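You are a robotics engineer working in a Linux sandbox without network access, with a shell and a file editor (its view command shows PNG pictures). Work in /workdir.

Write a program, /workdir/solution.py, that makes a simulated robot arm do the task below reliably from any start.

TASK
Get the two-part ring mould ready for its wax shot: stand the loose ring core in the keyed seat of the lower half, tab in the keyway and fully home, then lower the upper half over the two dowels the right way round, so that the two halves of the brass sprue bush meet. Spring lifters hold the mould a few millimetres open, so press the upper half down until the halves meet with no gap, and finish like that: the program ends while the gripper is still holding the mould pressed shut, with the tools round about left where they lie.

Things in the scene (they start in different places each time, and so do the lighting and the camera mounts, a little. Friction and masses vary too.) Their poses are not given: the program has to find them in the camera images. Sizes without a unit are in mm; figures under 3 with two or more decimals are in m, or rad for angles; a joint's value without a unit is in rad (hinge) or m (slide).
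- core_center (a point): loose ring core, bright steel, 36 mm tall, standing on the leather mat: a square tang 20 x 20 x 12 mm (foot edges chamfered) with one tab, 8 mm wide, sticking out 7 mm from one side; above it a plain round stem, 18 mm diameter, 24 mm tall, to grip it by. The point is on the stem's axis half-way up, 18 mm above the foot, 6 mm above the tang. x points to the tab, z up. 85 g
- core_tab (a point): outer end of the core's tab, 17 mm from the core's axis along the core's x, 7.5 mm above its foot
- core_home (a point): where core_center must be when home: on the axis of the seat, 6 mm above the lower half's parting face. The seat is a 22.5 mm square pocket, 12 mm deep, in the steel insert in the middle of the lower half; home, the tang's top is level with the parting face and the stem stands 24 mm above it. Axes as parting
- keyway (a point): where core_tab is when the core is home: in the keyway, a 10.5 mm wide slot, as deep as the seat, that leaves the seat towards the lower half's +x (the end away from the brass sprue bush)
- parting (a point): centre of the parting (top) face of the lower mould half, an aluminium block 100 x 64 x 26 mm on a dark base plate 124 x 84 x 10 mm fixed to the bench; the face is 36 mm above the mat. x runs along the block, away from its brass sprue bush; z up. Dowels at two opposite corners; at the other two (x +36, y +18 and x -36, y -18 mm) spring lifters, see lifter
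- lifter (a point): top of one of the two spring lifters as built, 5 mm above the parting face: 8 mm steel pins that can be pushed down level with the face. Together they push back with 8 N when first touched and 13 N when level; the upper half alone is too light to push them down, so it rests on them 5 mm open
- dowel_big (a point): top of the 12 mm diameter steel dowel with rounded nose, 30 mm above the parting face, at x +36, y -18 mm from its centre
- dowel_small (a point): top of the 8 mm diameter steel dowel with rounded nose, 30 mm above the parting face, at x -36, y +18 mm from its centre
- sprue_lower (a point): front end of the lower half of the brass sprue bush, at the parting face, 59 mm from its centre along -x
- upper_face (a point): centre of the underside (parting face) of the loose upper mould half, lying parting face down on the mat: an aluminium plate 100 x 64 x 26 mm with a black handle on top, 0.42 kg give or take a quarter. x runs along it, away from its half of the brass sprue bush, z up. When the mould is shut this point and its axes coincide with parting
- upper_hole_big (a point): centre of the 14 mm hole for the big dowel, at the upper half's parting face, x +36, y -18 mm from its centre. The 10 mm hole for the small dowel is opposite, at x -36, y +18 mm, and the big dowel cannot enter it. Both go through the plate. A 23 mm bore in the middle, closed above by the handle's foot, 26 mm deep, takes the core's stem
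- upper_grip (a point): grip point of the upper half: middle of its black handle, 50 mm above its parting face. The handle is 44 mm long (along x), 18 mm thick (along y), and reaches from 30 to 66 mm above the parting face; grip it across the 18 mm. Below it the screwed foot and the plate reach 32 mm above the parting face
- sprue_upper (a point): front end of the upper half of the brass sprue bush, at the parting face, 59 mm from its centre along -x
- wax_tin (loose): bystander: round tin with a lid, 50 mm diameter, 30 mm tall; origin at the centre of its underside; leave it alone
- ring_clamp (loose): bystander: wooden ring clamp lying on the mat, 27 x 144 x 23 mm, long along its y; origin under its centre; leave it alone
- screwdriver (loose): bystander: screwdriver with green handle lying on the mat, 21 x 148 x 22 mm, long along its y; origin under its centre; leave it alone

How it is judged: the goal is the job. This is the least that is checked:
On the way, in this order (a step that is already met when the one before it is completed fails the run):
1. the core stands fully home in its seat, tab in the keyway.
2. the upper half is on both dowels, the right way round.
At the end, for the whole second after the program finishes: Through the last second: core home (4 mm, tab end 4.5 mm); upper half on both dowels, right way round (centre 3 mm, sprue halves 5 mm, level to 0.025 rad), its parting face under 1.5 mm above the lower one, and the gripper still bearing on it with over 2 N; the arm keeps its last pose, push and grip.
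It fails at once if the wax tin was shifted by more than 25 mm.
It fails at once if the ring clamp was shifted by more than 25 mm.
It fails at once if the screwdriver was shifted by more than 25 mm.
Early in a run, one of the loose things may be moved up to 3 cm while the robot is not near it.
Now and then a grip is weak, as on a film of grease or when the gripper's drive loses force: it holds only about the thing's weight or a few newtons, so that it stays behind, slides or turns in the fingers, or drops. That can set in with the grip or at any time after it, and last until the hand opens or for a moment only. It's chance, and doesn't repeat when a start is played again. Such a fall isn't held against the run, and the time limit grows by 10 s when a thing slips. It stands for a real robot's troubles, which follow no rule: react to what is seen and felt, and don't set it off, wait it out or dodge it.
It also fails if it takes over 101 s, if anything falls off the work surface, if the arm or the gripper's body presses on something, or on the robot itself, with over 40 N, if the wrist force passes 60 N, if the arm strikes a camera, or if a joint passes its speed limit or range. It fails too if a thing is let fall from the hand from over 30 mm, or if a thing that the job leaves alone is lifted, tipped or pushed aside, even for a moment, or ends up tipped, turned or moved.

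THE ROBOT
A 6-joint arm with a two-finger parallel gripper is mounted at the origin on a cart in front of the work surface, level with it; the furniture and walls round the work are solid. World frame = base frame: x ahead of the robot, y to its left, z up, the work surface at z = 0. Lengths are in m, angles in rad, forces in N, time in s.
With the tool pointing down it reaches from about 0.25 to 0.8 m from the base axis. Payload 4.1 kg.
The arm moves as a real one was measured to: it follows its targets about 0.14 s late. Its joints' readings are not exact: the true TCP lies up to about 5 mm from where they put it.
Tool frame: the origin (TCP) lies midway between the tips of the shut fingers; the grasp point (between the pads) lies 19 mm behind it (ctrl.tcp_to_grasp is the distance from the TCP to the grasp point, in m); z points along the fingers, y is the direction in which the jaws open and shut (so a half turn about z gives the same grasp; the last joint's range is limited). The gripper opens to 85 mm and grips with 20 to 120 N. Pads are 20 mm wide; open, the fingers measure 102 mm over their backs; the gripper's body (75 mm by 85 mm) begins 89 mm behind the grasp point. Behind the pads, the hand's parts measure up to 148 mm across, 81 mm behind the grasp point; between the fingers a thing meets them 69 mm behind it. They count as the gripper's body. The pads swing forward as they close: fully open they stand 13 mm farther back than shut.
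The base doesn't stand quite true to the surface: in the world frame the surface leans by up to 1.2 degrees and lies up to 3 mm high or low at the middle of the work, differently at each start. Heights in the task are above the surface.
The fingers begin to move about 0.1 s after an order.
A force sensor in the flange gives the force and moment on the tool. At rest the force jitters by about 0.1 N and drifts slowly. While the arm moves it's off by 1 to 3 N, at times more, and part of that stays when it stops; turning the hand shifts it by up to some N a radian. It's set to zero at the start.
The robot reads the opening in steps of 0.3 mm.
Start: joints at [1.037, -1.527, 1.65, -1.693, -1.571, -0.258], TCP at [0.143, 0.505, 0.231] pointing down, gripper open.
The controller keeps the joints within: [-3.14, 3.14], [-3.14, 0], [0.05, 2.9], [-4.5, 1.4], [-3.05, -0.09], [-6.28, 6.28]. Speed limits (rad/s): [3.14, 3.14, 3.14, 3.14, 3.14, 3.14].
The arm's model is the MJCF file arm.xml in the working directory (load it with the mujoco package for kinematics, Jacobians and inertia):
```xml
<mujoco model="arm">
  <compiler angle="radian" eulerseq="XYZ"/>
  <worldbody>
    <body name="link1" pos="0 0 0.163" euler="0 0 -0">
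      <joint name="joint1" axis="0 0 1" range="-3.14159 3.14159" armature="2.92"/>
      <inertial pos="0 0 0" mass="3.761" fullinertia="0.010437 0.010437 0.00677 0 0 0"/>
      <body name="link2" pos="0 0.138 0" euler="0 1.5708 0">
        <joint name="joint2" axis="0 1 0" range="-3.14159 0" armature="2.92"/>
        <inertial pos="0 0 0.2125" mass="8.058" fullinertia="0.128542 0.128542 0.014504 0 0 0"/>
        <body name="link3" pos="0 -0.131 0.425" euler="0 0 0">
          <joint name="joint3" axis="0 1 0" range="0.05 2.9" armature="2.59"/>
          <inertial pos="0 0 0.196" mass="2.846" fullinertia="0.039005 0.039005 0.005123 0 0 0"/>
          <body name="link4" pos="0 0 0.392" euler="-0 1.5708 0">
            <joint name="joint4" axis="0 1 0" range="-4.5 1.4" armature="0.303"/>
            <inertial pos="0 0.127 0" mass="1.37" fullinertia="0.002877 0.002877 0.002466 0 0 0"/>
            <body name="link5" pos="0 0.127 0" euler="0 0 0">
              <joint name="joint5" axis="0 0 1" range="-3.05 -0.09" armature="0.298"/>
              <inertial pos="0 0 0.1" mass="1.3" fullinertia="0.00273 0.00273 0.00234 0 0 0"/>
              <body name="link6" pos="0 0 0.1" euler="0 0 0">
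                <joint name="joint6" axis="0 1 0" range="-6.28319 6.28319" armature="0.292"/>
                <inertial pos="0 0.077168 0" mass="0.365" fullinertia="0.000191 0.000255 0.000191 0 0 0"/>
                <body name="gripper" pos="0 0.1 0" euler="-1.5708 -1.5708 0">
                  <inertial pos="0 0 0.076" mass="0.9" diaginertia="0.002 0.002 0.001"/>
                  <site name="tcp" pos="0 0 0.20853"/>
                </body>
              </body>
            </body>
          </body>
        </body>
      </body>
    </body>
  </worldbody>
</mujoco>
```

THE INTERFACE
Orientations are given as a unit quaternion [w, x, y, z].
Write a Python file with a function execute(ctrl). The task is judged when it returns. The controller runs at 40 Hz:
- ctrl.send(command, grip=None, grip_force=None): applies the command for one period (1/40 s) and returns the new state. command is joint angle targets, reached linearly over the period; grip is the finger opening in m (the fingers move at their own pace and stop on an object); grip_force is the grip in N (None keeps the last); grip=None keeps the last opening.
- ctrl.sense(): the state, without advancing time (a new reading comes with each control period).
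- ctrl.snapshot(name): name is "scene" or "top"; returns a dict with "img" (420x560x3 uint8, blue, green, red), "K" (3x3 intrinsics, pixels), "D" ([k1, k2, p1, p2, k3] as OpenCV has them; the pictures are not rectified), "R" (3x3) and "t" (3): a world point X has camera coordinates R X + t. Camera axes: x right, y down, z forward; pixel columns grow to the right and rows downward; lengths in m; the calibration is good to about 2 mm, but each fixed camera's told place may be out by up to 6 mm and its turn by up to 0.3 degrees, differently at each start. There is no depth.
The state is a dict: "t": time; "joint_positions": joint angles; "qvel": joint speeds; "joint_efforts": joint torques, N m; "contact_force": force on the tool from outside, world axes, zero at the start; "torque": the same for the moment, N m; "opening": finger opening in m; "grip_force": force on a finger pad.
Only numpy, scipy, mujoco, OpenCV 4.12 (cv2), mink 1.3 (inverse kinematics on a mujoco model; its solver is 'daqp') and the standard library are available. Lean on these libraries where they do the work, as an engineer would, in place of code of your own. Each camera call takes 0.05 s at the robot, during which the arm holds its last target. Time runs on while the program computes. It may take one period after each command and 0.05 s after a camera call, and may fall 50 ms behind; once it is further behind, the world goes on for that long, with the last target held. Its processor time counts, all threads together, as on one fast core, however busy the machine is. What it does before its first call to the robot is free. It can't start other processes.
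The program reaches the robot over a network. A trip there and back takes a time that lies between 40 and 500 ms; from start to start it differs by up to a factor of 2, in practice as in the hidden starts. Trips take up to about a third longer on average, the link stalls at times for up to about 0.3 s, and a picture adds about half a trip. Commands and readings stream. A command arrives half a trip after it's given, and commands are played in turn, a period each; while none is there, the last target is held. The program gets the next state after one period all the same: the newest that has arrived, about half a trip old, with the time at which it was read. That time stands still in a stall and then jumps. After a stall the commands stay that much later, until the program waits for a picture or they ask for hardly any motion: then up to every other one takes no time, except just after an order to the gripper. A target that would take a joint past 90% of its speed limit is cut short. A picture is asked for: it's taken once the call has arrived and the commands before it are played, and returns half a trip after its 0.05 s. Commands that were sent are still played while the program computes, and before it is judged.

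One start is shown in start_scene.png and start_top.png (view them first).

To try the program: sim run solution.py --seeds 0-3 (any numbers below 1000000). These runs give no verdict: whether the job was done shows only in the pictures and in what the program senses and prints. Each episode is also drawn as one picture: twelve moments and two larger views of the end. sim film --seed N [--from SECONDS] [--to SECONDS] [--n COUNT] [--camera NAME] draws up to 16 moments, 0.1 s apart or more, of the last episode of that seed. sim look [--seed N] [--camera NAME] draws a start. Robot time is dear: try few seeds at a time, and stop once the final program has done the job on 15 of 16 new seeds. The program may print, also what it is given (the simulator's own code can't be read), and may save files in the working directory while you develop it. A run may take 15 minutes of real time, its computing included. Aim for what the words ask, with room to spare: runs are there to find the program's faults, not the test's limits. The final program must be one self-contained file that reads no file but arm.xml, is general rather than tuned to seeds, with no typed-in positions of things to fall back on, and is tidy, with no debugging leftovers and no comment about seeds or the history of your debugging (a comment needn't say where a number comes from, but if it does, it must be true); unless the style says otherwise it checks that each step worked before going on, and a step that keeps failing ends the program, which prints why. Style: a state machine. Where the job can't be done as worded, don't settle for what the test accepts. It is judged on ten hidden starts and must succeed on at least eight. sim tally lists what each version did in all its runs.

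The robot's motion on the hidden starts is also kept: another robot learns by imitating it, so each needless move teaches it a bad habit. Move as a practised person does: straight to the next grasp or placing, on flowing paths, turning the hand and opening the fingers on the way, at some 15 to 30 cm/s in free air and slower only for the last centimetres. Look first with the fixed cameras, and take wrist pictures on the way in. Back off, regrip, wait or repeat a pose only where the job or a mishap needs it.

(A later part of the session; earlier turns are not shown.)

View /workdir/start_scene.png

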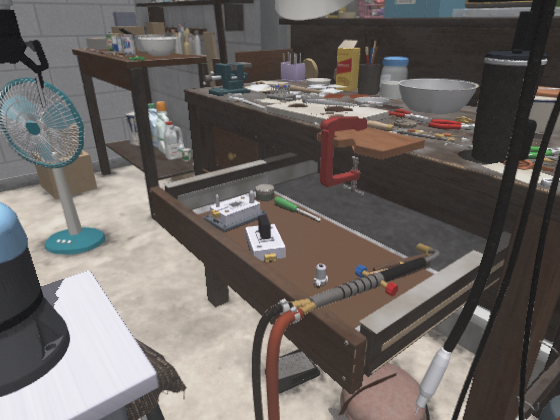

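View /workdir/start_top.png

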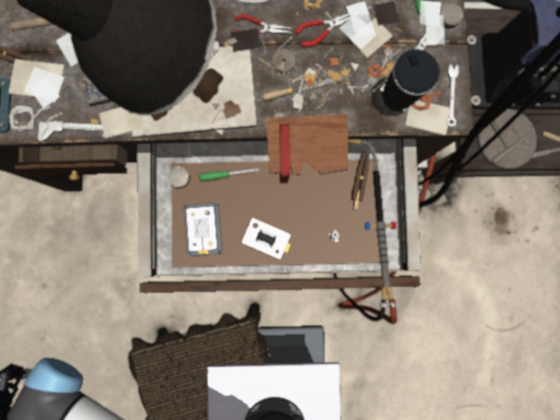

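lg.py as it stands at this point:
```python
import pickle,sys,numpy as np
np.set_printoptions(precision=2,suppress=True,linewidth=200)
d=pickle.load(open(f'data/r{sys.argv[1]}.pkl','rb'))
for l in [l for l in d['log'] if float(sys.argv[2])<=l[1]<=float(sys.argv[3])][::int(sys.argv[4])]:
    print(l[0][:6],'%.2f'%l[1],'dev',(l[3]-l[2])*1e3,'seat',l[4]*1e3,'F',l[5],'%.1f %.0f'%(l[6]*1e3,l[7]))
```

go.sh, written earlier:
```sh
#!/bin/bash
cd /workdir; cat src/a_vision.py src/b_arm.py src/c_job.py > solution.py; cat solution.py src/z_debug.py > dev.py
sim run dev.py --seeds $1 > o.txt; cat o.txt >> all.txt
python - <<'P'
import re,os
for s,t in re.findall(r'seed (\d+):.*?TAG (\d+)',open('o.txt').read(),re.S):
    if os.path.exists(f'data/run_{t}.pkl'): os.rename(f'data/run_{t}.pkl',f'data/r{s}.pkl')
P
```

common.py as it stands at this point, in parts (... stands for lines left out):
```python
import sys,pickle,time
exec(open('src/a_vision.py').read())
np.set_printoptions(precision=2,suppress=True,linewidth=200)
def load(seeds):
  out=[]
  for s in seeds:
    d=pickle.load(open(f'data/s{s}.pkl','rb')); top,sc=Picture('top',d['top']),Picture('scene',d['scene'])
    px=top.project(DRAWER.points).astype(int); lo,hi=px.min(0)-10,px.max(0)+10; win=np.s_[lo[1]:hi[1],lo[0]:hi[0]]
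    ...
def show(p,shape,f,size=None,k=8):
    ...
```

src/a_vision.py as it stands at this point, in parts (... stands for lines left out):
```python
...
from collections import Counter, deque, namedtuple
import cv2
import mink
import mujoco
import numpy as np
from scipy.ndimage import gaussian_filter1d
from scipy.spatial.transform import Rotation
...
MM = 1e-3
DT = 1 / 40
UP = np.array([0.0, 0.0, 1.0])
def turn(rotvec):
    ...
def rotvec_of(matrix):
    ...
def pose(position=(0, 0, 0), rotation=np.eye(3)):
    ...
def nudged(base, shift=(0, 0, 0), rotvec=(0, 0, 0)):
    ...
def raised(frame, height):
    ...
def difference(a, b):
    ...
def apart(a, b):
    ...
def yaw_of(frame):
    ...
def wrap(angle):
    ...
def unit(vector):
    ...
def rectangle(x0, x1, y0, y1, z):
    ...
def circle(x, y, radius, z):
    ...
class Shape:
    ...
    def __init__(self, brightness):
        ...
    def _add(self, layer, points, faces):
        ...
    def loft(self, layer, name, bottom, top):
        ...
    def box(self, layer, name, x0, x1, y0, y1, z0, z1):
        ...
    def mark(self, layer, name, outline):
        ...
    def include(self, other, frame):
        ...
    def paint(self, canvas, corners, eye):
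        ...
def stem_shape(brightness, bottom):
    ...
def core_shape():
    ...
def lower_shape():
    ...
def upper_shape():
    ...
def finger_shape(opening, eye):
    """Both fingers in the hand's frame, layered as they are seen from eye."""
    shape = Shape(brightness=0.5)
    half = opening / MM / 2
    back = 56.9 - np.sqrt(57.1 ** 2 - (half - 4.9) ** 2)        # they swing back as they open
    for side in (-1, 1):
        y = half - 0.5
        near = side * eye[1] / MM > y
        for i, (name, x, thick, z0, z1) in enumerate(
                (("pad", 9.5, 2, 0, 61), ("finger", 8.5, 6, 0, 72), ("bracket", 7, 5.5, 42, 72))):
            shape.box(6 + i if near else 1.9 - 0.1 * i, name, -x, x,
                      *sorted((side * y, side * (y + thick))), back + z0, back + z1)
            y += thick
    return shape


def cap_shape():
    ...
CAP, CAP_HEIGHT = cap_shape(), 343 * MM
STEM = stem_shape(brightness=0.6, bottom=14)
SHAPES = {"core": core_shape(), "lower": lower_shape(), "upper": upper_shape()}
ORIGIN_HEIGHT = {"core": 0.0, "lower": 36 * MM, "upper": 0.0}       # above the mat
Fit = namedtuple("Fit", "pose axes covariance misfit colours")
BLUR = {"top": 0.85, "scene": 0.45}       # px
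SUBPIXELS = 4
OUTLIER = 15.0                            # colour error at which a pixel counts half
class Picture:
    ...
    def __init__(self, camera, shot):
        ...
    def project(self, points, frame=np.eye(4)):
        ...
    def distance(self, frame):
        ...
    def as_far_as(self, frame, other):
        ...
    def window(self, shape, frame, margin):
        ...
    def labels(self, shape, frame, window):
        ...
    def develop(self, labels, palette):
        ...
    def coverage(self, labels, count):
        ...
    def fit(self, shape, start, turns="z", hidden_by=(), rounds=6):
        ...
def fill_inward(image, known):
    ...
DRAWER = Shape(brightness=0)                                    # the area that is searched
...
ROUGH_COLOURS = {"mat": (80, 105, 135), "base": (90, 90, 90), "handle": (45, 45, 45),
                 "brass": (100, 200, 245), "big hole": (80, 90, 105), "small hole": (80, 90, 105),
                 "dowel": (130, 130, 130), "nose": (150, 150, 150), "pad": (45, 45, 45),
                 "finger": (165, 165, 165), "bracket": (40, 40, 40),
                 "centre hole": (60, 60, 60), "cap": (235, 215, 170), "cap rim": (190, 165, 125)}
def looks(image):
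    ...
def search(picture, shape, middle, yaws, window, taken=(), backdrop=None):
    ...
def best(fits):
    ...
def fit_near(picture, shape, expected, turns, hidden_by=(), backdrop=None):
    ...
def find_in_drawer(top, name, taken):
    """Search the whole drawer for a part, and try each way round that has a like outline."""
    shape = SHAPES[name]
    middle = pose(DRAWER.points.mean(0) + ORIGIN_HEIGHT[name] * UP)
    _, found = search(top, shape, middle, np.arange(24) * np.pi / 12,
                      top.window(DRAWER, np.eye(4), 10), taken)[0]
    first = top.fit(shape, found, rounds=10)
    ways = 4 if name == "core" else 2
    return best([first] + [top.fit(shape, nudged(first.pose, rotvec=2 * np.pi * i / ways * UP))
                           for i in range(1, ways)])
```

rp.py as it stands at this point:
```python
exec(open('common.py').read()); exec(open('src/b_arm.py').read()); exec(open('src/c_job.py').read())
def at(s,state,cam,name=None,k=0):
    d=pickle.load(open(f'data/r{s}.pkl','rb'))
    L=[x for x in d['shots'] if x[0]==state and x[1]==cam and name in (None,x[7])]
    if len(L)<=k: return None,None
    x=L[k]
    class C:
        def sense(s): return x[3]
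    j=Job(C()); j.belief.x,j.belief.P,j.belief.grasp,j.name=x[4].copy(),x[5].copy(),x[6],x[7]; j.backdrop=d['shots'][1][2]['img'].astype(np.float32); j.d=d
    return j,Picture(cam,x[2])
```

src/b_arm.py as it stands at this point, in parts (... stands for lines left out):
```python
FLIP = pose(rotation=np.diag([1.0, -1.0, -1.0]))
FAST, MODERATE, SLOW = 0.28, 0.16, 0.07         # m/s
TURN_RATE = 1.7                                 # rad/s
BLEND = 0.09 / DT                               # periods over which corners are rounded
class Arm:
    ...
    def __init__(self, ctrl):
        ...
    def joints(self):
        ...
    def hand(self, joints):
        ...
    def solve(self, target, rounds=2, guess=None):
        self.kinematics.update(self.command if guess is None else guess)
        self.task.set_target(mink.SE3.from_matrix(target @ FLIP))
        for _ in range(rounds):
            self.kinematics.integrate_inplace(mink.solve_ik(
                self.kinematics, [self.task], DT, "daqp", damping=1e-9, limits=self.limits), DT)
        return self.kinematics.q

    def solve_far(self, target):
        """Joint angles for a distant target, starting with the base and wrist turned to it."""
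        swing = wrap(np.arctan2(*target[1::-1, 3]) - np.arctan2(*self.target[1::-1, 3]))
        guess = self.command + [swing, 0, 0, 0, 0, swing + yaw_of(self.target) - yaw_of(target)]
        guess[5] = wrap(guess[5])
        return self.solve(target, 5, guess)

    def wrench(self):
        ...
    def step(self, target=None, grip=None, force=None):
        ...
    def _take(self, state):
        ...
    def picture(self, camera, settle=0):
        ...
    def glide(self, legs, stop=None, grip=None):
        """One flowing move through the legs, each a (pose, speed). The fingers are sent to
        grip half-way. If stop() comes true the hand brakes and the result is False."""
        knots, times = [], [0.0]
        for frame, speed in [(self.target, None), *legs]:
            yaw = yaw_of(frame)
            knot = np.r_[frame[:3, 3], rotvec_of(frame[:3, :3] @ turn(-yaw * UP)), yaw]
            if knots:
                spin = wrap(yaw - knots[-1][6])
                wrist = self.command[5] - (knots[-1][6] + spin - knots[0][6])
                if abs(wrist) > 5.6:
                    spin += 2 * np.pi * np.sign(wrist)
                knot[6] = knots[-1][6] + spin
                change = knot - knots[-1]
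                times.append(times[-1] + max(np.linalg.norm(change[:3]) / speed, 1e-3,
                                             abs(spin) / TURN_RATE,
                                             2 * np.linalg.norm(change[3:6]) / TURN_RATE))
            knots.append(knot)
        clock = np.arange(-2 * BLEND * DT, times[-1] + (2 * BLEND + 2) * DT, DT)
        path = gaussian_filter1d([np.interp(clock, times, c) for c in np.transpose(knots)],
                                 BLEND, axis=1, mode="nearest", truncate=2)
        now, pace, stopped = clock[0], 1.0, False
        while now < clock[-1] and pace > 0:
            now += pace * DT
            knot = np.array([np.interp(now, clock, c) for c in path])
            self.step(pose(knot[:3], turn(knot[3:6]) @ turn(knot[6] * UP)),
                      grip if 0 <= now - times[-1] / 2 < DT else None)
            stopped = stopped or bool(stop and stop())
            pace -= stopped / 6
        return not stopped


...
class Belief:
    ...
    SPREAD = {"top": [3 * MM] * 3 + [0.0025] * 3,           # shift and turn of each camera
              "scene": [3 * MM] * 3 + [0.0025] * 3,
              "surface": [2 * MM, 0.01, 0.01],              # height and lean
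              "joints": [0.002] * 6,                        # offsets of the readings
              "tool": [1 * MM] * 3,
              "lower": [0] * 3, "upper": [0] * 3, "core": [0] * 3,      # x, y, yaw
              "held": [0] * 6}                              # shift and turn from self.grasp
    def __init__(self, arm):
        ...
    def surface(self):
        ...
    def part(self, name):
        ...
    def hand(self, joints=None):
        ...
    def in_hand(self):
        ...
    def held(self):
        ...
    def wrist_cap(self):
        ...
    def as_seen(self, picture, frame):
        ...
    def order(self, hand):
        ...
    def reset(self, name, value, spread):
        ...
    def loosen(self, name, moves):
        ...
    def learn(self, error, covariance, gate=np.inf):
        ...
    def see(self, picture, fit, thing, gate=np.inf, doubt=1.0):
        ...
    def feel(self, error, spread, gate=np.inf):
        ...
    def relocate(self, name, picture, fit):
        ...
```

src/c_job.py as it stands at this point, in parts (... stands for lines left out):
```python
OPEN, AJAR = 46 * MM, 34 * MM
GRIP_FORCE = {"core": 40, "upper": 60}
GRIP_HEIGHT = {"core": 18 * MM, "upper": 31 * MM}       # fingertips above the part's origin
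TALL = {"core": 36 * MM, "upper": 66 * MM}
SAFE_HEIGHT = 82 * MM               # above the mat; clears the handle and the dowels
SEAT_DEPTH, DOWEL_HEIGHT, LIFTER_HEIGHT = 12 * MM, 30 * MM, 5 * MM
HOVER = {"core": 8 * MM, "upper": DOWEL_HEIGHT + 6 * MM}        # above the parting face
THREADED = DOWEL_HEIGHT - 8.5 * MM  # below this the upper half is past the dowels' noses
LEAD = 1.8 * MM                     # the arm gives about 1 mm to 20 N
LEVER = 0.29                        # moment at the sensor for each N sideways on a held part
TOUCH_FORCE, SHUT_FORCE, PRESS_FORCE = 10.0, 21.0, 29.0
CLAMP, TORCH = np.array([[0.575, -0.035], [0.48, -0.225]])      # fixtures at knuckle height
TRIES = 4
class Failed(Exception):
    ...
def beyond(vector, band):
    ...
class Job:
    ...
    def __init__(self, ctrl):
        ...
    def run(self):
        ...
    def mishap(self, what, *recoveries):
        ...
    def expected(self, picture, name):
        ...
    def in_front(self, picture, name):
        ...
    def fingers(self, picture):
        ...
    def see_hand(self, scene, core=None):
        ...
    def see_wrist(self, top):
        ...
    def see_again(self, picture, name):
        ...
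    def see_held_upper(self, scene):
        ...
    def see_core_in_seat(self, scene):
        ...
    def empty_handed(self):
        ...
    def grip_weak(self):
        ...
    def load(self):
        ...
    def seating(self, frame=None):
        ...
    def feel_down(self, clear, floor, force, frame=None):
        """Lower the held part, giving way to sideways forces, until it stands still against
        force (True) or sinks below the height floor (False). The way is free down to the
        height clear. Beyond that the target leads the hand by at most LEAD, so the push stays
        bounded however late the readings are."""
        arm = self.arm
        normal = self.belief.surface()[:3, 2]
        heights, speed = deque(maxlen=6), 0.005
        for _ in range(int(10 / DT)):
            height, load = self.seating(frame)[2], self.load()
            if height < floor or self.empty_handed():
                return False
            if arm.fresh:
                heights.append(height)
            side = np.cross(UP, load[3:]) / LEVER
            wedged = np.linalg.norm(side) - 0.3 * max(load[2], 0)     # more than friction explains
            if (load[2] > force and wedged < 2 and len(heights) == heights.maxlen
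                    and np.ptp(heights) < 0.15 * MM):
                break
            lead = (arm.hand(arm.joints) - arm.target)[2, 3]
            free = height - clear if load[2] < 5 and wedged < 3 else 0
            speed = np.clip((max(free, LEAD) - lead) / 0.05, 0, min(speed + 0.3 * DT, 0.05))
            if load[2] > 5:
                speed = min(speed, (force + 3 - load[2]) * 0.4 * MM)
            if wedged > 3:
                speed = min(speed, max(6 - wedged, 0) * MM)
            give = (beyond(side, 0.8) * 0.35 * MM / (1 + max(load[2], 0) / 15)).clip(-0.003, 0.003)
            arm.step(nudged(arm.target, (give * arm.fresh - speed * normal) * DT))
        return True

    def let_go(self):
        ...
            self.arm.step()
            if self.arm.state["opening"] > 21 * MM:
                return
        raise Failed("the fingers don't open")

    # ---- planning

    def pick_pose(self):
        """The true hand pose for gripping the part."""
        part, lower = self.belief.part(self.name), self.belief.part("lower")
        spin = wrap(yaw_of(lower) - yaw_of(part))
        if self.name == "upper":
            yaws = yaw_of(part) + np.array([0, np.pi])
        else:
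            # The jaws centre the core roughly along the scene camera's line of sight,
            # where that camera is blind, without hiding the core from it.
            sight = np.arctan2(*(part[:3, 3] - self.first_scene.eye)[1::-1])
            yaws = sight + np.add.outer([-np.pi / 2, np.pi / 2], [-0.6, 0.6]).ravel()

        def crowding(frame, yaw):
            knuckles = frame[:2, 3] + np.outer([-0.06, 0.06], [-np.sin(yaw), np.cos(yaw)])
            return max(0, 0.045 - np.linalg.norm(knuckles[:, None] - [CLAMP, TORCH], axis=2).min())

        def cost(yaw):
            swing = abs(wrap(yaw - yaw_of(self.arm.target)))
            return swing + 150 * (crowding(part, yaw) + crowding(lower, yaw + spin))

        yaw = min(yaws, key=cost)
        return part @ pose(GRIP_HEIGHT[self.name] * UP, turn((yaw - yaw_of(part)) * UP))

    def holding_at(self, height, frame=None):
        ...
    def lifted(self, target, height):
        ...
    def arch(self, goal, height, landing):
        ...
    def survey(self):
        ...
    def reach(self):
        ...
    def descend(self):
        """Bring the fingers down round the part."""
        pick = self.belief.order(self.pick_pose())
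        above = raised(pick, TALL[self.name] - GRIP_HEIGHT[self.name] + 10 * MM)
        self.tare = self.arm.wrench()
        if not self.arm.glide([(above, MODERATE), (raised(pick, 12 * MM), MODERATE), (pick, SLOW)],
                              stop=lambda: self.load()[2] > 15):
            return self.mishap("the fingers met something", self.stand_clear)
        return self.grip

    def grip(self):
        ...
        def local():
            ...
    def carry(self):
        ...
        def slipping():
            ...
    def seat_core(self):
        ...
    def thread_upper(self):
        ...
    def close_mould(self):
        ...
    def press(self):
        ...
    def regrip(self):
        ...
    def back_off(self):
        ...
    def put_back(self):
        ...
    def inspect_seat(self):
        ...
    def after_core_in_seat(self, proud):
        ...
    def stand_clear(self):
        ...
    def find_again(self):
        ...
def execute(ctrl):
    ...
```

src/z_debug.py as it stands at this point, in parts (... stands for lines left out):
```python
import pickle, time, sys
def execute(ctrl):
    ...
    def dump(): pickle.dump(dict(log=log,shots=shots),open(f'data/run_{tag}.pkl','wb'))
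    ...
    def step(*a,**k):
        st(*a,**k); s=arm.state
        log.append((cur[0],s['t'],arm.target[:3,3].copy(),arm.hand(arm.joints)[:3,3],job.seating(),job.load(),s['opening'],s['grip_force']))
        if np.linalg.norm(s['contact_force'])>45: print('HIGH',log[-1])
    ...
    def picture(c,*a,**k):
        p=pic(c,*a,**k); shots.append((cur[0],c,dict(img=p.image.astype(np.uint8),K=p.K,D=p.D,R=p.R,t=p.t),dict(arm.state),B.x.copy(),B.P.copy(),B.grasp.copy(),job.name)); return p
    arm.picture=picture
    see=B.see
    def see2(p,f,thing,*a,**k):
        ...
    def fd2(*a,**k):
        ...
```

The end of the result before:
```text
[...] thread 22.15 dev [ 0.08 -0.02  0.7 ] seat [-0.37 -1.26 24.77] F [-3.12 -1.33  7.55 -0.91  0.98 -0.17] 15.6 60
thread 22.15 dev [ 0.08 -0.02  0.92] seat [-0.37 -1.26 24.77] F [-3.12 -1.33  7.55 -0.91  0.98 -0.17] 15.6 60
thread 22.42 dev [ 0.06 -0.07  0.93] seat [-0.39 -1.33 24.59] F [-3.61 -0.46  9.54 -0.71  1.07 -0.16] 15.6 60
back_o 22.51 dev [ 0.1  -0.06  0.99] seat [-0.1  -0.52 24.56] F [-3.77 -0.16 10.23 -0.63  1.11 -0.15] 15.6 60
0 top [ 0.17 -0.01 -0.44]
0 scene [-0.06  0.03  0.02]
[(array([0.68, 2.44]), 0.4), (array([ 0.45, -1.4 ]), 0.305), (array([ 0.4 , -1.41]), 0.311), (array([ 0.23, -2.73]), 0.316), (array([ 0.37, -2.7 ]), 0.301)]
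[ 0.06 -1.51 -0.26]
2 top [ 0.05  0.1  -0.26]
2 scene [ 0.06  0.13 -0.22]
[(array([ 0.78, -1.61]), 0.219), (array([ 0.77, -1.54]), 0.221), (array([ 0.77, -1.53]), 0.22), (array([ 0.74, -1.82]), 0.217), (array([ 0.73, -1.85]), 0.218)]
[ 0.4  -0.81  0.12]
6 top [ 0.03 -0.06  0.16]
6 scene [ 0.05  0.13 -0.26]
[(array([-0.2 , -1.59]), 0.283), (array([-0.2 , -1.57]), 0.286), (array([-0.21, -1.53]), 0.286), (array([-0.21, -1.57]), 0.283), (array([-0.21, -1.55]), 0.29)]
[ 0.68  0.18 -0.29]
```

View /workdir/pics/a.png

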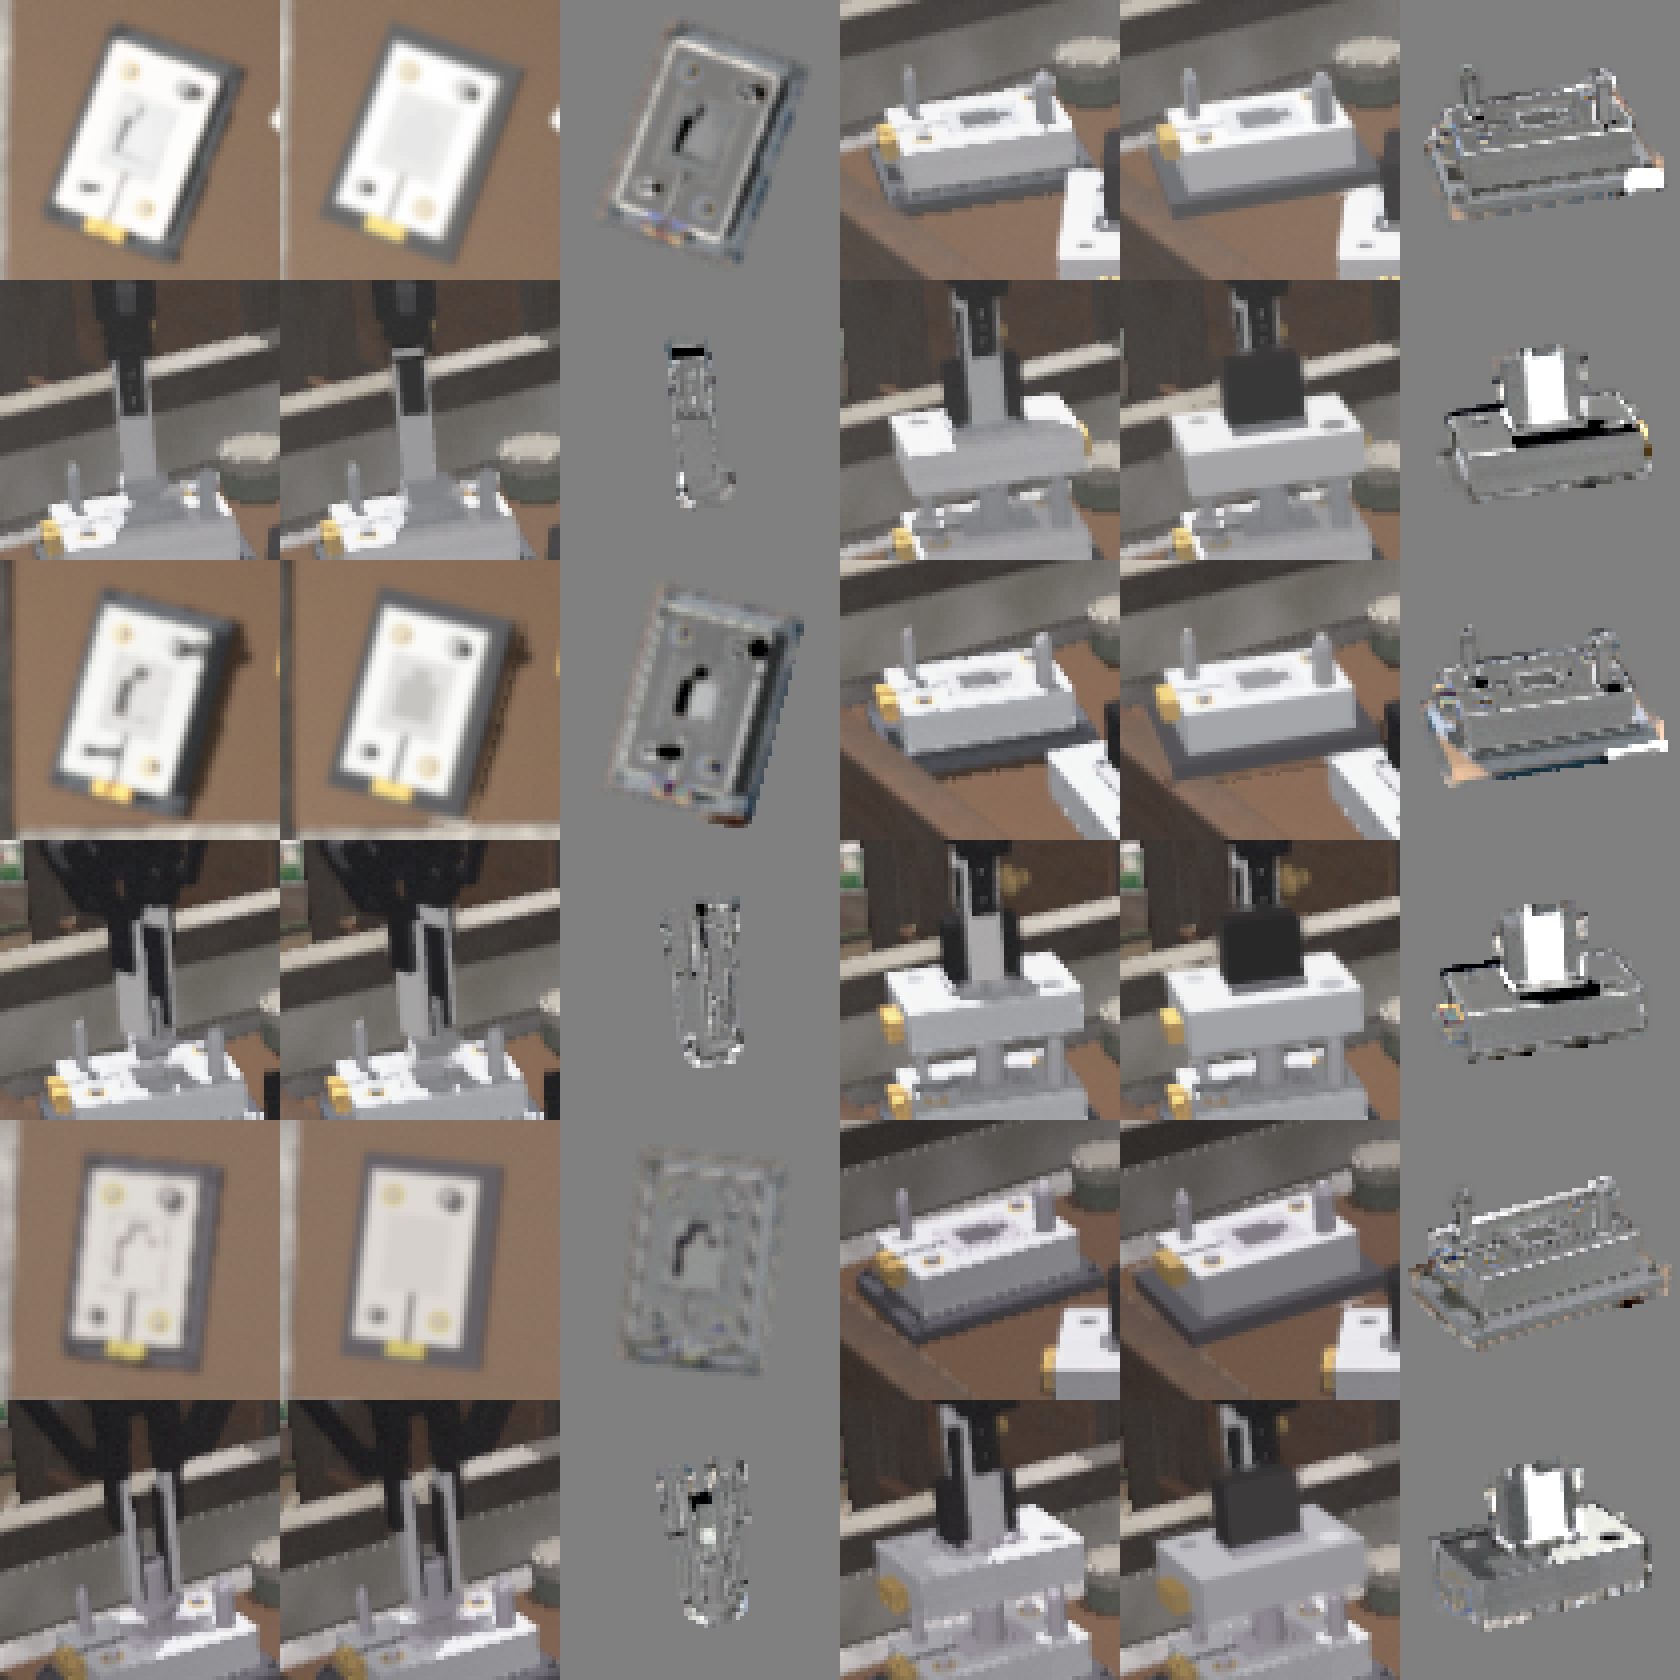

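```bash
cd /workdir; python lg.py 2 9.4 10.5 1 | cut -c1-45; python lg.py 6 9.5 10.4 1 | cut -c1-45; python -c "
import pickle
for s in (2,6,8):
  print([(round(x[3]['t'],3),float(abs(x[3]['qvel']).max().round(4))) for x in pickle.load(open(f'data/r{s}.pkl','rb'))['shots']])"; python lg.py 8 6.1 6.7 1 | cut -c1-45
```

```text
carry 9.42 dev [  0.95 -25.41  32.7 ] seat [ 
carry 9.44 dev [  0.75 -20.54  32.72] seat [ 
carry 9.47 dev [  0.61 -16.31  32.24] seat [ 
carry 9.47 dev [  0.51 -15.04  32.13] seat [ 
carry 9.50 dev [  0.41 -11.61  30.88] seat [ 
carry 9.53 dev [ 0.29 -8.82 29.19] seat [ 2.8
carry 9.56 dev [ 0.09 -5.94 26.41] seat [ 1.8
carry 9.60 dev [ 0.03 -3.51 22.51] seat [ 1.1
carry 9.62 dev [ 0.   -2.85 20.86] seat [ 0.8
seat_c 9.62 dev [ 0.   -2.85 20.86] seat [ 0.
seat_c 9.62 dev [ 0.   -2.85 20.86] seat [ 0.
seat_c 9.62 dev [ 0.   -2.85 20.86] seat [ 0.
seat_c 9.62 dev [ 0.   -2.85 20.86] seat [ 0.
seat_c 9.75 dev [-0.17 -0.51  8.34] seat [ 0.
seat_c 10.23 dev [-0.05  0.01 -0.04] seat [0.
seat_c 10.26 dev [-0.05 -0.02  0.04] seat [0.
seat_c 10.28 dev [-0.03 -0.03  0.19] seat [0.
seat_c 10.29 dev [ 0.   -0.01  0.43] seat [0.
seat_c 10.32 dev [ 0.01 -0.01  0.79] seat [0.
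seat_c 10.36 dev [ 0.06 -0.03  1.3 ] seat [0.
seat_c 10.38 dev [ 0.08 -0.03  1.89] seat [0.
seat_c 10.40 dev [ 0.16 -0.02  2.68] seat [0.
seat_c 10.43 dev [ 0.24 -0.08  3.52] seat [0.
seat_c 10.46 dev [ 0.29 -0.09  4.36] seat [0.
seat_c 10.48 dev [ 0.35 -0.09  5.19] seat [0.
seat_c 10.50 dev [ 0.41 -0.1   5.91] seat [0.
carry 9.53 dev [ 0.18 -1.87 22.19] seat [ 0.1
carry 9.55 dev [ 0.15 -1.32 19.68] seat [ 0.0
carry 9.57 dev [ 0.17 -0.95 17.15] seat [ 0.0
carry 9.60 dev [ 0.09 -0.69 14.61] seat [ 0. 
carry 9.62 dev [ 0.04 -0.47 12.21] seat [-0.0
seat_c 9.65 dev [-0.   -0.37  9.98] seat [-0.
seat_c 9.67 dev [-0.05 -0.32  8.64] seat [-0.
seat_c 9.69 dev [-0.08 -0.22  6.81] seat [-0.
seat_c 9.72 dev [-0.13 -0.17  5.24] seat [-0.
seat_c 9.75 dev [-0.16 -0.1   3.62] seat [-0.
seat_c 10.11 dev [-0.06 -0.02 -0.02] seat [0.
seat_c 10.13 dev [-0.08  0.01  0.02] seat [0.
seat_c 10.17 dev [-0.06 -0.02  0.17] seat [0.
seat_c 10.19 dev [-0.07  0.02  0.4 ] seat [0.
seat_c 10.21 dev [-0.07  0.03  0.77] seat [0.
seat_c 10.23 dev [-0.    0.06  1.33] seat [0.
seat_c 10.27 dev [-0.03  0.06  1.91] seat [0.
seat_c 10.29 dev [0.   0.08 2.67] seat [0.05 
seat_c 10.32 dev [0.05 0.1  3.52] seat [0.08 
seat_c 10.34 dev [0.04 0.12 4.35] seat [0.05 
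seat_c 10.37 dev [0.06 0.17 5.13] seat [0.05 
seat_c 10.39 dev [0.09 0.2  5.89] seat [0.06 
[(0.292, 0.0012), (0.692, 0.0026), (5.025, 0.0013), (5.558, 0.0022), (7.417, 0.0015), (10.208, 0.0031), (17.25, 0.0018), (21.067, 0.0067)]
[(0.217, 0.0018), (0.517, 0.0019), (4.808, 0.0049), (5.108, 0.0024), (6.825, 0.0012), (10.083, 0.004), (16.142, 0.017), (23.2, 0.0027)]
[(0.242, 0.0015), (0.608, 0.0013), (4.967, 0.005), (5.292, 0.0022), (7.075, 0.0016), (9.958, 0.0033), (15.983, 0.006), (19.35, 0.0027)]
descen 6.12 dev [-1.21 -0.77 16.95] seat [ -4
descen 6.12 dev [-1.21 -0.77 16.97] seat [ -4
descen 6.14 dev [-0.9  -0.51 14.42] seat [ -4
descen 6.17 dev [-0.59 -0.33 11.36] seat [ -4
grip 6.20 dev [-0.45 -0.18  9.33] seat [ -46.
grip 6.24 dev [-0.3  -0.08  6.46] seat [ -46.
grip 6.27 dev [-0.25 -0.03  5.05] seat [ -46.
grip 6.29 dev [-0.18 -0.02  3.92] seat [ -46.
grip 6.32 dev [-0.13 -0.    3.02] seat [ -45.
grip 6.33 dev [-0.15  0.    2.71] seat [ -45.
grip 6.35 dev [-0.13  0.    1.99] seat [ -45.
grip 6.38 dev [-0.13  0.04  1.25] seat [ -45.
grip 6.41 dev [-0.09  0.03  0.91] seat [ -45.
grip 6.42 dev [-0.11  0.02  0.71] seat [ -45.
grip 6.45 dev [-0.09  0.04  0.47] seat [ -45.
grip 6.47 dev [-0.07  0.02  0.33] seat [ -45.
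grip 6.51 dev [-0.06  0.04  0.2 ] seat [ -45.
grip 6.54 dev [-0.04  0.04  0.1 ] seat [ -45.
grip 6.57 dev [-0.02 -0.    0.08] seat [ -45.
grip 6.59 dev [0.   0.01 0.1 ] seat [ -45.81 
grip 6.61 dev [-0.01 -0.    0.04] seat [ -45.
grip 6.63 dev [-0.02 -0.    0.04] seat [ -45.
grip 6.65 dev [-0.01  0.01  0.02] seat [ -45.
grip 6.67 dev [-0.01  0.    0.01] seat [ -45.
```

```bash
cd /workdir; python - <<'E'
s=open('src/a_vision.py').read()
a=s.index('    ways = 4 if')
s=s[:a]+'''    ways = 4 if name == "core" else 2
    fits = [first] + [top.fit(shape, nudged(first.pose, rotvec=2 * np.pi * i / ways * UP))
                      for i in range(1, ways)]
    return best(fits) if name == "core" else max(fits, key=brassiness)


def brassiness(fit):
    """How yellow a mould half is where its sprue bush should be, against its plate's brightness."""
    blue, green, _ = fit.colours["brass", "top"]
    return (green - blue) / (fit.colours["block", "top"][1] + 1)
'''
s=s.replace('''            y += thick
''','''            y += thick
        shape.box(9 if near else 1.95, "bracket", -8.5, 8.5,
                  *sorted((side * (half + 1.5), side * y)), back + 72, back + 76)
''')
open('src/a_vision.py','w').write(s)
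s=open('src/b_arm.py').read()
s=s.replace("abs(wrist) > 5.6","abs(wrist) > WRIST_RANGE").replace('''wrist = self.command[5] - (knots[-1][6] + spin - knots[0][6])''','''wrist = self.command[5] + self.swing(frame) - (knots[-1][6] + spin - knots[0][6])''')
s=s.replace('''    def solve_far(self, target):''','''    def swing(self, target):
        """About how far the base turns on the way to the target."""
        return wrap(np.arctan2(*target[1::-1, 3]) - np.arctan2(*self.target[1::-1, 3]))

    def solve_far(self, target):''').replace('''swing = wrap(np.arctan2(*target[1::-1, 3]) - np.arctan2(*self.target[1::-1, 3]))''','swing = self.swing(target)')
s=s.replace('BLEND = ','WRIST_RANGE = 6.1                               # rad, either way\nBLEND = ')
open('src/b_arm.py','w').write(s)
s=open('src/c_job.py').read()
s=s.replace('''    def pick_pose(self):
        """The true hand pose for gripping the part."""
''','''    def pick_pose(self, nearest=False):
        """The true hand pose for gripping the part: the handiest one, or the nearest."""
        arm = self.arm
''').replace('''            swing = abs(wrap(yaw - yaw_of(self.arm.target)))
            return swing + 150 * (crowding(part, yaw) + crowding(lower, yaw + spin))
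''','''            change = wrap(yaw - yaw_of(arm.target))
            if nearest:
                return abs(change)
            wrist = arm.command[5] - change + np.array([arm.swing(part), arm.swing(lower) - spin])
            return (abs(change) + 0.4 * abs(wrist[1]) + 6 * (abs(wrist).max() > WRIST_RANGE - 0.3)
                    + 150 * (crowding(part, yaw) + crowding(lower, yaw + spin)))
''').replace("pick = self.belief.order(self.pick_pose())","pick = self.belief.order(self.pick_pose(nearest=True))")
s=s.replace('''            arm.step(nudged(arm.target, (give * arm.fresh - speed * normal) * DT))
''','''            twist = 0.1 * beyond(load[5] * normal, 0.05)
            arm.step(nudged(arm.target, (give * arm.fresh - speed * normal) * DT,
                            twist * arm.fresh * DT))
''')
open('src/c_job.py','w').write(s)
s=open('src/z_debug.py').read()
s=s.replace("job.name)); return p","""job.name))
        if cur[0]=='seat_core' and EXTRA:
            q=pic('top'); shots.append(('extra','top',dict(img=q.image.astype(np.uint8),K=q.K,D=q.D,R=q.R,t=q.t),dict(arm.state),B.x.copy(),B.P.copy(),B.grasp.copy(),job.name))
        return p""").replace("import pickle","EXTRA=True\nimport pickle",1).replace("s['grip_force']))\n        if np","s['grip_force'],np.array(arm.joints)))\n        if np")
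open('src/z_debug.py','w').write(s)
E
for s in $(seq 40 119); do p=$(sim look --seed $s --camera top | awk '{print $2}'); mv $p looks/top_$s.png; done
cat > t10.py <<'E'
exec(open('common.py').read())
d=pickle.load(open('data/s0.pkl','rb'))['top']; out=[];ims=[]
for s in range(120):
    top=Picture('top',{**d,'img':cv2.imread(f'looks/top_{s}.png')}); taken=[]; r=[s]
    im=cv2.resize(top.image[195:275,170:370].astype(np.uint8),None,fx=2,fy=2)
    for n in ('lower','upper','core'):
        f=find_in_drawer(top,n,taken); taken.append(f.pose)
        o=[top.fit(SHAPES[n],nudged(f.pose,rotvec=a*np.pi/2*UP)) for a in ((1,2,3) if n=='core' else (2,))]
        r+=[f.misfit]+([best(o).misfit/f.misfit] if n=='core' else [brassiness(f),brassiness(o[0]),np.degrees(yaw_of(f.pose))])
    out.append(r)
out=np.array(out); print(out.min(0));print(out.max(0)); print(out.argmin(0),out.argmax(0)); print(np.sort(out[:,-1])[:8],np.sort(out[:,-2])[-8:])
E
export OMP_NUM_THREADS=1 OPENBLAS_NUM_THREADS=1; python t10.py; ./go.sh 0,10-16; grep -v -e 'see relocate top' -e 'see survey' -e drawn -e TAG -e descend -e printed o.txt
```

```text
[   0.      0.05    0.25   -0.04  -19.75    0.06    0.19    0.03 -114.83    0.06    1.31]
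[119.     0.24   0.42   0.02  19.83   0.3    0.45   0.11 113.36   0.17   3.54]
[ 0 43 45 78 79 76 52 20 70 64 28] [119 106  51 100  44  25  16  94 107  28  64]
[1.31 1.36 1.38 1.39 1.39 1.4  1.41 1.42] [0.14 0.14 0.15 0.15 0.16 0.17 0.17 0.17]
seed 0: ran (32.17 s, 1.13 s of it while the program computed)
  peaks (forces smoothed over 0.04 s; joint_speed as a share of its limit): {'wrist_N': 29.96, 'joint_speed': 0.67}
    0.00 survey core open 85.5 gf 0
    0.47 reach core open 85.5 gf 0
       see see_wrist top [-0.3  -3.28] mis 0.05 
       see see_again top [-0.11 -0.08  0.11] mis 0.10 
       see see_hand scene [3.81 2.61] mis 0.17 
       see see_again scene [-0.17 -0.09 -0.78] mis 0.10 
    5.93 grip core open 46.0 gf 0
       see grip scene [-0.87  0.3  -8.05] mis 0.14 
       see see_hand scene [0.05 0.24] mis 0.19 
    6.70 carry core open 14.5 gf 42
    9.28 seat_core core open 14.5 gf 41
       see see_hand scene [ 0.35 -2.21] mis 0.23 
       FEEL True [  0.59  -1.54 -12.32] load [-4.77 -1.6  16.31 -0.63  1.44 -0.03] maxside 7.4 3.5s
    14.34 reach upper open 21.8 gf 0
       see see_hand scene [-0.   -0.06] mis 0.36 
       see see_again scene [-0.07 -0.7   0.43] mis 0.27 
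    17.12 grip upper open 46.0 gf 0
    17.59 carry upper open 15.6 gf 66
    18.4 s, upper: the grip gave way
    18.43 put_back upper open 0.0 gf 0
    18.43 stand_clear upper open 0.0 gf 0
    19.84 find_again upper open 33.9 gf 0
    20.24 reach upper open 33.9 gf 0
       see see_hand scene [-0.16 -0.24] mis 0.34 
       see see_again scene [-0.04 -0.75  0.22] mis 0.27 
    22.66 grip upper open 46.0 gf 0
    23.26 carry upper open 15.6 gf 66
    24.91 thread_upper upper open 15.6 gf 59
       see see_held_upper scene [ 0.01 -1.47] mis 0.22 
       FEEL False [-0.31 -0.3  21.4 ] load [-0.73 -1.7   0.37 -0.51  0.19 -0.04] maxside 1.9 1.8s
    27.76 close_mould upper open 15.6 gf 59
       FEEL True [ 0.43 -0.62 -0.01] load [-6.73 -3.   23.27 -0.77  1.91 -0.05] maxside 7.4 2.2s
    29.96 press upper open 15.6 gf 67
    DONE [ 0.59 -0.67 -0.15] [-6.78 -3.21 30.8  -0.75  2.06 -0.06]
    surface [ 3.52  0.64 -0.19] hand err [ 2.03 -1.62  0.19 -1.49 -3.23 -1.94]
seed 10: ran (35.14 s, 1.06 s of it while the program computed)
  peaks (forces smoothed over 0.04 s; joint_speed as a share of its limit): {'wrist_N': 33.61, 'joint_speed': 0.65}
    0.00 survey core open 85.5 gf 0
    0.68 reach core open 85.5 gf 0
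       see see_wrist top [-0.03  0.38] mis 0.07 
       see see_hand scene [2.08 0.96] mis 0.16 
       see see_again scene [0.07 0.1  0.96] mis 0.11 
    6.41 grip core open 46.0 gf 0
       see grip scene [ 0.45  0.4  -0.66] mis 0.14 
       see see_hand scene [0.24 0.03] mis 0.22 
    7.44 carry core open 14.5 gf 42
    9.61 seat_core core open 14.5 gf 41
       see see_hand scene [ 1.03 -1.26] mis 0.35 
       FEEL True [ -0.14  -0.92 -12.17] load [-6.11 -0.29 19.14 -0.14  2.18  0.07] maxside 12.6 4.5s
    16.04 reach upper open 24.2 gf 0
       see see_hand scene [-0.14 -0.24] mis 0.21 
       see see_again scene [-17.49  -0.38  -0.14] mis 0.20 REJECTED
       see relocate scene [-1.15  0.48  0.11] mis 0.20 
    18.77 grip upper open 46.0 gf 0
    19.35 carry upper open 15.9 gf 67
    20.3 s, upper: the grip gave way
    20.31 put_back upper open 0.0 gf 0
    20.31 stand_clear upper open 0.0 gf 0
    21.82 find_again upper open 33.9 gf 0
    22.33 reach upper open 33.9 gf 0
       see see_hand scene [-0.24  0.01] mis 0.24 
       see see_again scene [-0.25 -0.34 -0.48] mis 0.20 
    24.87 grip upper open 46.0 gf 0
    25.43 carry upper open 15.6 gf 72
    27.30 thread_upper upper open 15.6 gf 68
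       see see_held_upper scene [ 0.09 -1.5 ] mis 0.33 
       FEEL False [-0.19 -0.85 21.47] load [-0.14 -4.03  1.63 -1.2   0.11  0.07] maxside 5.2 2.0s
    30.53 close_mould upper open 15.6 gf 62
       FEEL True [ 0.63 -1.17  0.01] load [-3.17 -2.49 24.23 -0.4   1.37  0.03] maxside 4.0 2.4s
    32.96 press upper open 15.6 gf 66
    DONE [ 0.77 -1.19 -0.21] [-3.46 -2.38 28.16 -0.25  1.51  0.03]
    surface [2.63 0.39 0.24] hand err [ 1.02 -1.2   0.5  -1.05 -2.42 -1.71]
seed 11: ran (29.09 s, 0.95 s of it while the program computed)
  peaks (forces smoothed over 0.04 s; joint_speed as a share of its limit): {'wrist_N': 31.27, 'joint_speed': 0.53}
    0.00 survey core open 85.5 gf 0
    0.72 reach core open 85.5 gf 0
       see see_wrist top [1.07 6.1 ] mis 0.06 
       see see_again top [-0.01  0.03  0.3 ] mis 0.15 
       see see_hand scene [2.25 0.01] mis 0.16 
       see see_again scene [18.64  7.49  0.57] mis 0.10 REJECTED
       see relocate scene [ 0.85 -0.92 -0.02] mis 0.10 
    6.72 grip core open 46.0 gf 0
       see grip scene [-1.59  0.39 -0.05] mis 0.13 
       see see_hand scene [0.31 0.08] mis 0.19 
    7.72 carry core open 14.2 gf 41
    10.05 seat_core core open 14.2 gf 41
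       see see_hand scene [ 0.2  -1.06] mis 0.24 
       FEEL True [  0.46   0.2  -11.76] load [-2.21  0.3  10.79 -0.03  0.51  0.  ] maxside 2.2 3.7s
    15.71 reach upper open 22.8 gf 0
       see see_hand scene [-0.18 -0.06] mis 0.19 
       see see_again scene [ 0.03 -0.21 -0.11] mis 0.20 
    18.95 grip upper open 46.0 gf 0
    19.53 carry upper open 15.6 gf 61
    21.12 thread_upper upper open 15.6 gf 60
       see see_held_upper scene [-0.34  0.23] mis 0.24 
       FEEL False [-0.25 -0.11 21.4 ] load [-0.83  0.   -0.03 -0.16 -0.01 -0.01] maxside 1.3 2.1s
    24.43 close_mould upper open 15.6 gf 59
       FEEL True [ 0.64  0.22 -0.02] load [-4.81 -0.24 21.72 -0.21  1.06 -0.02] maxside 4.8 2.4s
    26.83 press upper open 15.6 gf 62
    DONE [ 0.74  0.3  -0.14] [-8.09 -0.22 32.37 -0.27  2.05 -0.06]
    surface [-0.94 -0.41 -0.11] hand err [ 0.35 -1.04  1.18 -1.23 -3.07 -1.  ]
seed 12: ran (28.35 s, 0.96 s of it while the program computed)
  peaks (forces smoothed over 0.04 s; joint_speed as a share of its limit): {'wrist_N': 41.18, 'joint_speed': 0.7}
    0.00 survey core open 85.5 gf 0
    0.54 reach core open 85.5 gf 0
       see see_wrist top [-0.15  2.3 ] mis 0.13 
       see see_again top [ 0.05 -0.52  0.13] mis 0.08 
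       see see_hand scene [3.23 1.46] mis 0.16 
       see see_again scene [  9.82 -10.89   0.91] mis 0.10 REJECTED
       see relocate scene [-1.93 -1.13 -0.01] mis 0.10 
    6.33 grip core open 46.0 gf 0
       see grip scene [ 0.51 -0.41  0.24] mis 0.16 
       see see_hand scene [ 0.32 -0.17] mis 0.20 
    7.23 carry core open 14.5 gf 42
    9.60 seat_core core open 14.5 gf 41
       see see_hand scene [ 0.49 -0.63] mis 0.27 
       FEEL True [  0.45  -0.03 -11.44] load [-1.76  0.59 10.06  0.07  0.38 -0.  ] maxside 1.9 3.1s
    14.38 reach upper open 25.3 gf 0
       see see_hand scene [ 1.1  -0.52] mis 0.26 
       see see_again scene [-0.1   0.36 -0.29] mis 0.23 
    17.63 grip upper open 46.0 gf 0
    18.19 carry upper open 15.6 gf 69
    19.87 thread_upper upper open 15.6 gf 61
       see see_held_upper scene [ 0.77 -0.58] mis 0.31 
       FEEL False [-0.37  0.03 21.48] load [-0.32 -0.09 -0.37  0.23 -0.    0.02] maxside 1.2 1.8s
    22.74 close_mould upper open 15.6 gf 61
       FEEL True [ 0.19 -0.   -0.21] load [-6.63  1.01 21.85  0.47  1.91  0.01] maxside 6.7 2.0s
    24.72 press upper open 15.6 gf 65
    DONE [ 0.19 -0.1  -0.33] [-3.78  1.04 29.45  0.47  1.12 -0.01]
    surface [ 1.73 -0.66 -0.79] hand err [ 0.99 -1.48  0.34 -1.8  -2.66 -2.  ]
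seed 13: ran (30.94 s, 0.92 s of it while the program computed)
  peaks (forces smoothed over 0.04 s; joint_speed as a share of its limit): {'wrist_N': 35.78, 'joint_speed': 0.63}
    0.00 survey core open 85.5 gf 0
    0.75 reach core open 85.5 gf 0
       see see_wrist top [-1.2   0.81] mis 0.07 
       see see_again top [ 19.85 -15.    -0.19] mis 0.09 REJECTED
       see see_hand scene [3.05 0.43] mis 0.16 
       see see_again scene [-0.11  0.44  0.37] mis 0.09 
    6.53 grip core open 46.0 gf 0
       see grip scene [0.01 0.42 3.03] mis 0.16 
       see see_hand scene [ 0.29 -0.21] mis 0.19 
    7.62 carry core open 14.5 gf 42
    10.07 seat_core core open 14.5 gf 41
       see see_hand scene [ 0.23 -1.23] mis 0.31 
       FEEL True [  0.19  -0.34 -11.34] load [-4.75 -0.   12.    0.05  1.4   0.04] maxside 4.7 3.6s
    15.69 reach upper open 27.7 gf 0
       see see_hand scene [ 0.5  -0.44] mis 0.28 
       see see_again scene [-0.46 -0.09  0.13] mis 0.29 
    19.45 grip upper open 46.0 gf 0
    20.04 carry upper open 15.6 gf 67
    22.00 thread_upper upper open 15.6 gf 59
       see see_held_upper scene [ 1.11 -1.59] mis 0.36 
       FEEL False [-0.3   0.02 21.49] load [ 0.01 -0.39  1.28 -0.06 -0.   -0.04] maxside 1.2 2.4s
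    25.76 close_mould upper open 15.6 gf 59
       FEEL True [ 0.5  -0.07  0.94] load [-2.26  0.52 22.25  0.18  1.13 -0.04] maxside 4.0 2.1s
    27.82 press upper open 15.6 gf 63
    DONE [ 0.44 -0.12  0.68] [-2.61  0.04 26.3   0.17  1.06 -0.04]
    surface [ 1.86  0.39 -0.02] hand err [ 1.65 -1.1   1.23 -1.99 -3.92 -1.31]
seed 14: ran (25.01 s, 0.92 s of it while the program computed)
  peaks (forces smoothed over 0.04 s; joint_speed as a share of its limit): {'wrist_N': 31.08, 'joint_speed': 0.55}
    0.00 survey core open 85.5 gf 0
    0.53 reach core open 85.5 gf 0
       see see_wrist top [-4.63  2.84] mis 0.06 
       see see_again top [ 0.02 -0.12 -0.18] mis 0.09 
       see see_hand scene [ 2.35 -0.17] mis 0.19 
       see see_again scene [ 0.12  0.2  -0.01] mis 0.12 
    5.92 grip core open 46.0 gf 0
       see grip scene [0.32 0.88 0.12] mis 0.15 
       see see_hand scene [ 0.27 -0.14] mis 0.27 
    6.77 carry core open 14.5 gf 41
    8.42 seat_core core open 14.5 gf 41
       see see_hand scene [-0.14 -1.48] mis 0.27 
       FEEL True [  0.41  -0.21 -12.18] load [-1.81  0.41 11.57  0.16  0.73  0.  ] maxside 1.9 3.0s
    13.02 reach upper open 21.5 gf 0
       see see_hand scene [ 0.77 -0.17] mis 0.30 
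       see see_again scene [-15.5    2.07   0.31] mis 0.30 REJECTED
       see relocate scene [ 1.93 -0.14  0.05] mis 0.30 
    15.63 grip upper open 46.0 gf 0
    16.12 carry upper open 15.6 gf 62
    17.62 thread_upper upper open 15.6 gf 59
       see see_held_upper scene [-0.63  0.26] mis 0.28 
       FEEL False [-0.16  0.12 21.39] load [ 0.37  0.06  0.46  0.19 -0.13  0.02] maxside 0.9 1.7s
    20.38 close_mould upper open 15.6 gf 59
       FEEL True [ 0.4  -0.14  0.14] load [-4.    0.57 21.58  0.46  1.42  0.02] maxside 4.0 1.9s
    22.29 press upper open 15.6 gf 62
    DONE [ 0.7  -0.2   0.07] [-1.92  1.34 27.47  0.52  0.82 -0.  ]
    surface [ 1.22 -0.36 -0.43] hand err [ 0.42 -0.24  1.14 -1.73 -2.64 -0.37]
seed 15: ran (27.47 s, 0.92 s of it while the program computed)
  peaks (forces smoothed over 0.04 s; joint_speed as a share of its limit): {'wrist_N': 34.3, 'joint_speed': 0.42}
    0.00 survey core open 85.5 gf 0
    0.62 reach core open 85.5 gf 0
       see see_wrist top [2.54 0.22] mis 0.16 
       see see_again top [-0.7  -0.32  0.19] mis 0.17 
       see see_hand scene [1.6  0.18] mis 0.17 
       see see_again scene [ 6.92 14.72  1.71] mis 0.08 REJECTED
       see relocate scene [-3.9  -2.    0.11] mis 0.08 
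    6.23 grip core open 46.0 gf 0
       see grip scene [-0.94  1.   -1.54] mis 0.15 
       see see_hand scene [-0.08 -0.11] mis 0.22 
    7.31 carry core open 14.5 gf 41
    9.63 seat_core core open 14.5 gf 41
       see see_hand scene [ 0.39 -2.25] mis 0.38 
       FEEL True [  0.37   0.16 -13.23] load [-2.66 -0.71 10.51 -0.1   0.87  0.02] maxside 2.8 3.5s
    14.82 reach upper open 22.8 gf 0
       see see_hand scene [-0.3  -0.23] mis 0.30 
       see see_again scene [-0.12 -0.01 -0.11] mis 0.22 
    17.86 grip upper open 46.0 gf 0
    18.38 carry upper open 15.6 gf 68
    19.93 thread_upper upper open 15.6 gf 62
       see see_held_upper scene [ 0.54 -0.7 ] mis 0.25 
       FEEL False [-0.36 -0.19 21.41] load [-0.71 -1.03  0.04 -0.39  0.06 -0.01] maxside 1.2 1.8s
    22.73 close_mould upper open 15.6 gf 62
       FEEL True [-0.03 -0.4  -0.03] load [-7.1  -1.6  21.88 -0.46  2.09 -0.01] maxside 7.3 2.0s
    24.71 press upper open 15.6 gf 67
    DONE [-0.02 -0.43 -0.1 ] [-2.35 -0.23 25.35 -0.17  1.1  -0.06]
    surface [-1.2   0.89 -0.32] hand err [ 0.85 -1.63  0.91 -1.4  -1.73 -1.83]
seed 16: ran (28.19 s, 0.82 s of it while the program computed)
  peaks (forces smoothed over 0.04 s; joint_speed as a share of its limit): {'wrist_N': 28.9, 'joint_speed': 0.48}
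    0.00 survey core open 85.5 gf 0
    0.70 reach core open 85.5 gf 0
       see see_wrist top [1.63 1.47] mis 0.11 
       see see_again top [ 0.18 -0.04  0.06] mis 0.08 
       see see_hand scene [2.66 3.06] mis 0.15 
       see see_again scene [-17.99 -13.84   0.39] mis 0.10 REJECTED
       see relocate scene [-2.19 -0.28  0.06] mis 0.10 
    6.50 grip core open 46.0 gf 0
       see grip scene [ 0.27 -0.22  0.1 ] mis 0.17 
       see see_hand scene [ 0.36 -0.21] mis 0.22 
    7.55 carry core open 14.5 gf 41
    9.83 seat_core core open 14.5 gf 41
       see see_hand scene [ 0.41 -1.63] mis 0.24 
       FEEL True [  0.46  -0.09 -11.82] load [-1.58 -0.01 10.45  0.16  0.45  0.01] maxside 1.6 3.7s
    15.41 reach upper open 21.5 gf 0
       see see_hand scene [ 1.03 -0.15] mis 0.26 
       see see_again scene [ 0.63  0.18 -0.72] mis 0.27 
    18.07 grip upper open 46.0 gf 0
    18.62 carry upper open 15.9 gf 57
    20.41 thread_upper upper open 15.6 gf 62
       see see_held_upper scene [-0.88  0.2 ] mis 0.46 
       FEEL False [-0.09  0.08 21.41] load [ 1.86 -0.42  0.56  0.1  -0.51 -0.04] maxside 2.0 2.1s
    23.60 close_mould upper open 15.6 gf 62
       FEEL True [0.82 0.01 0.02] load [-2.83  0.69 21.37  0.39  1.13  0.02] maxside 3.1 2.3s
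    25.92 press upper open 15.6 gf 65
    DONE [ 1.05 -0.01 -0.2 ] [-5.11  1.32 31.37  0.71  1.97  0.04]
    surface [ 3.07 -0.49 -0.04] hand err [ 0.65 -2.1  -0.08 -1.93 -1.3  -2.61]
8 run
```

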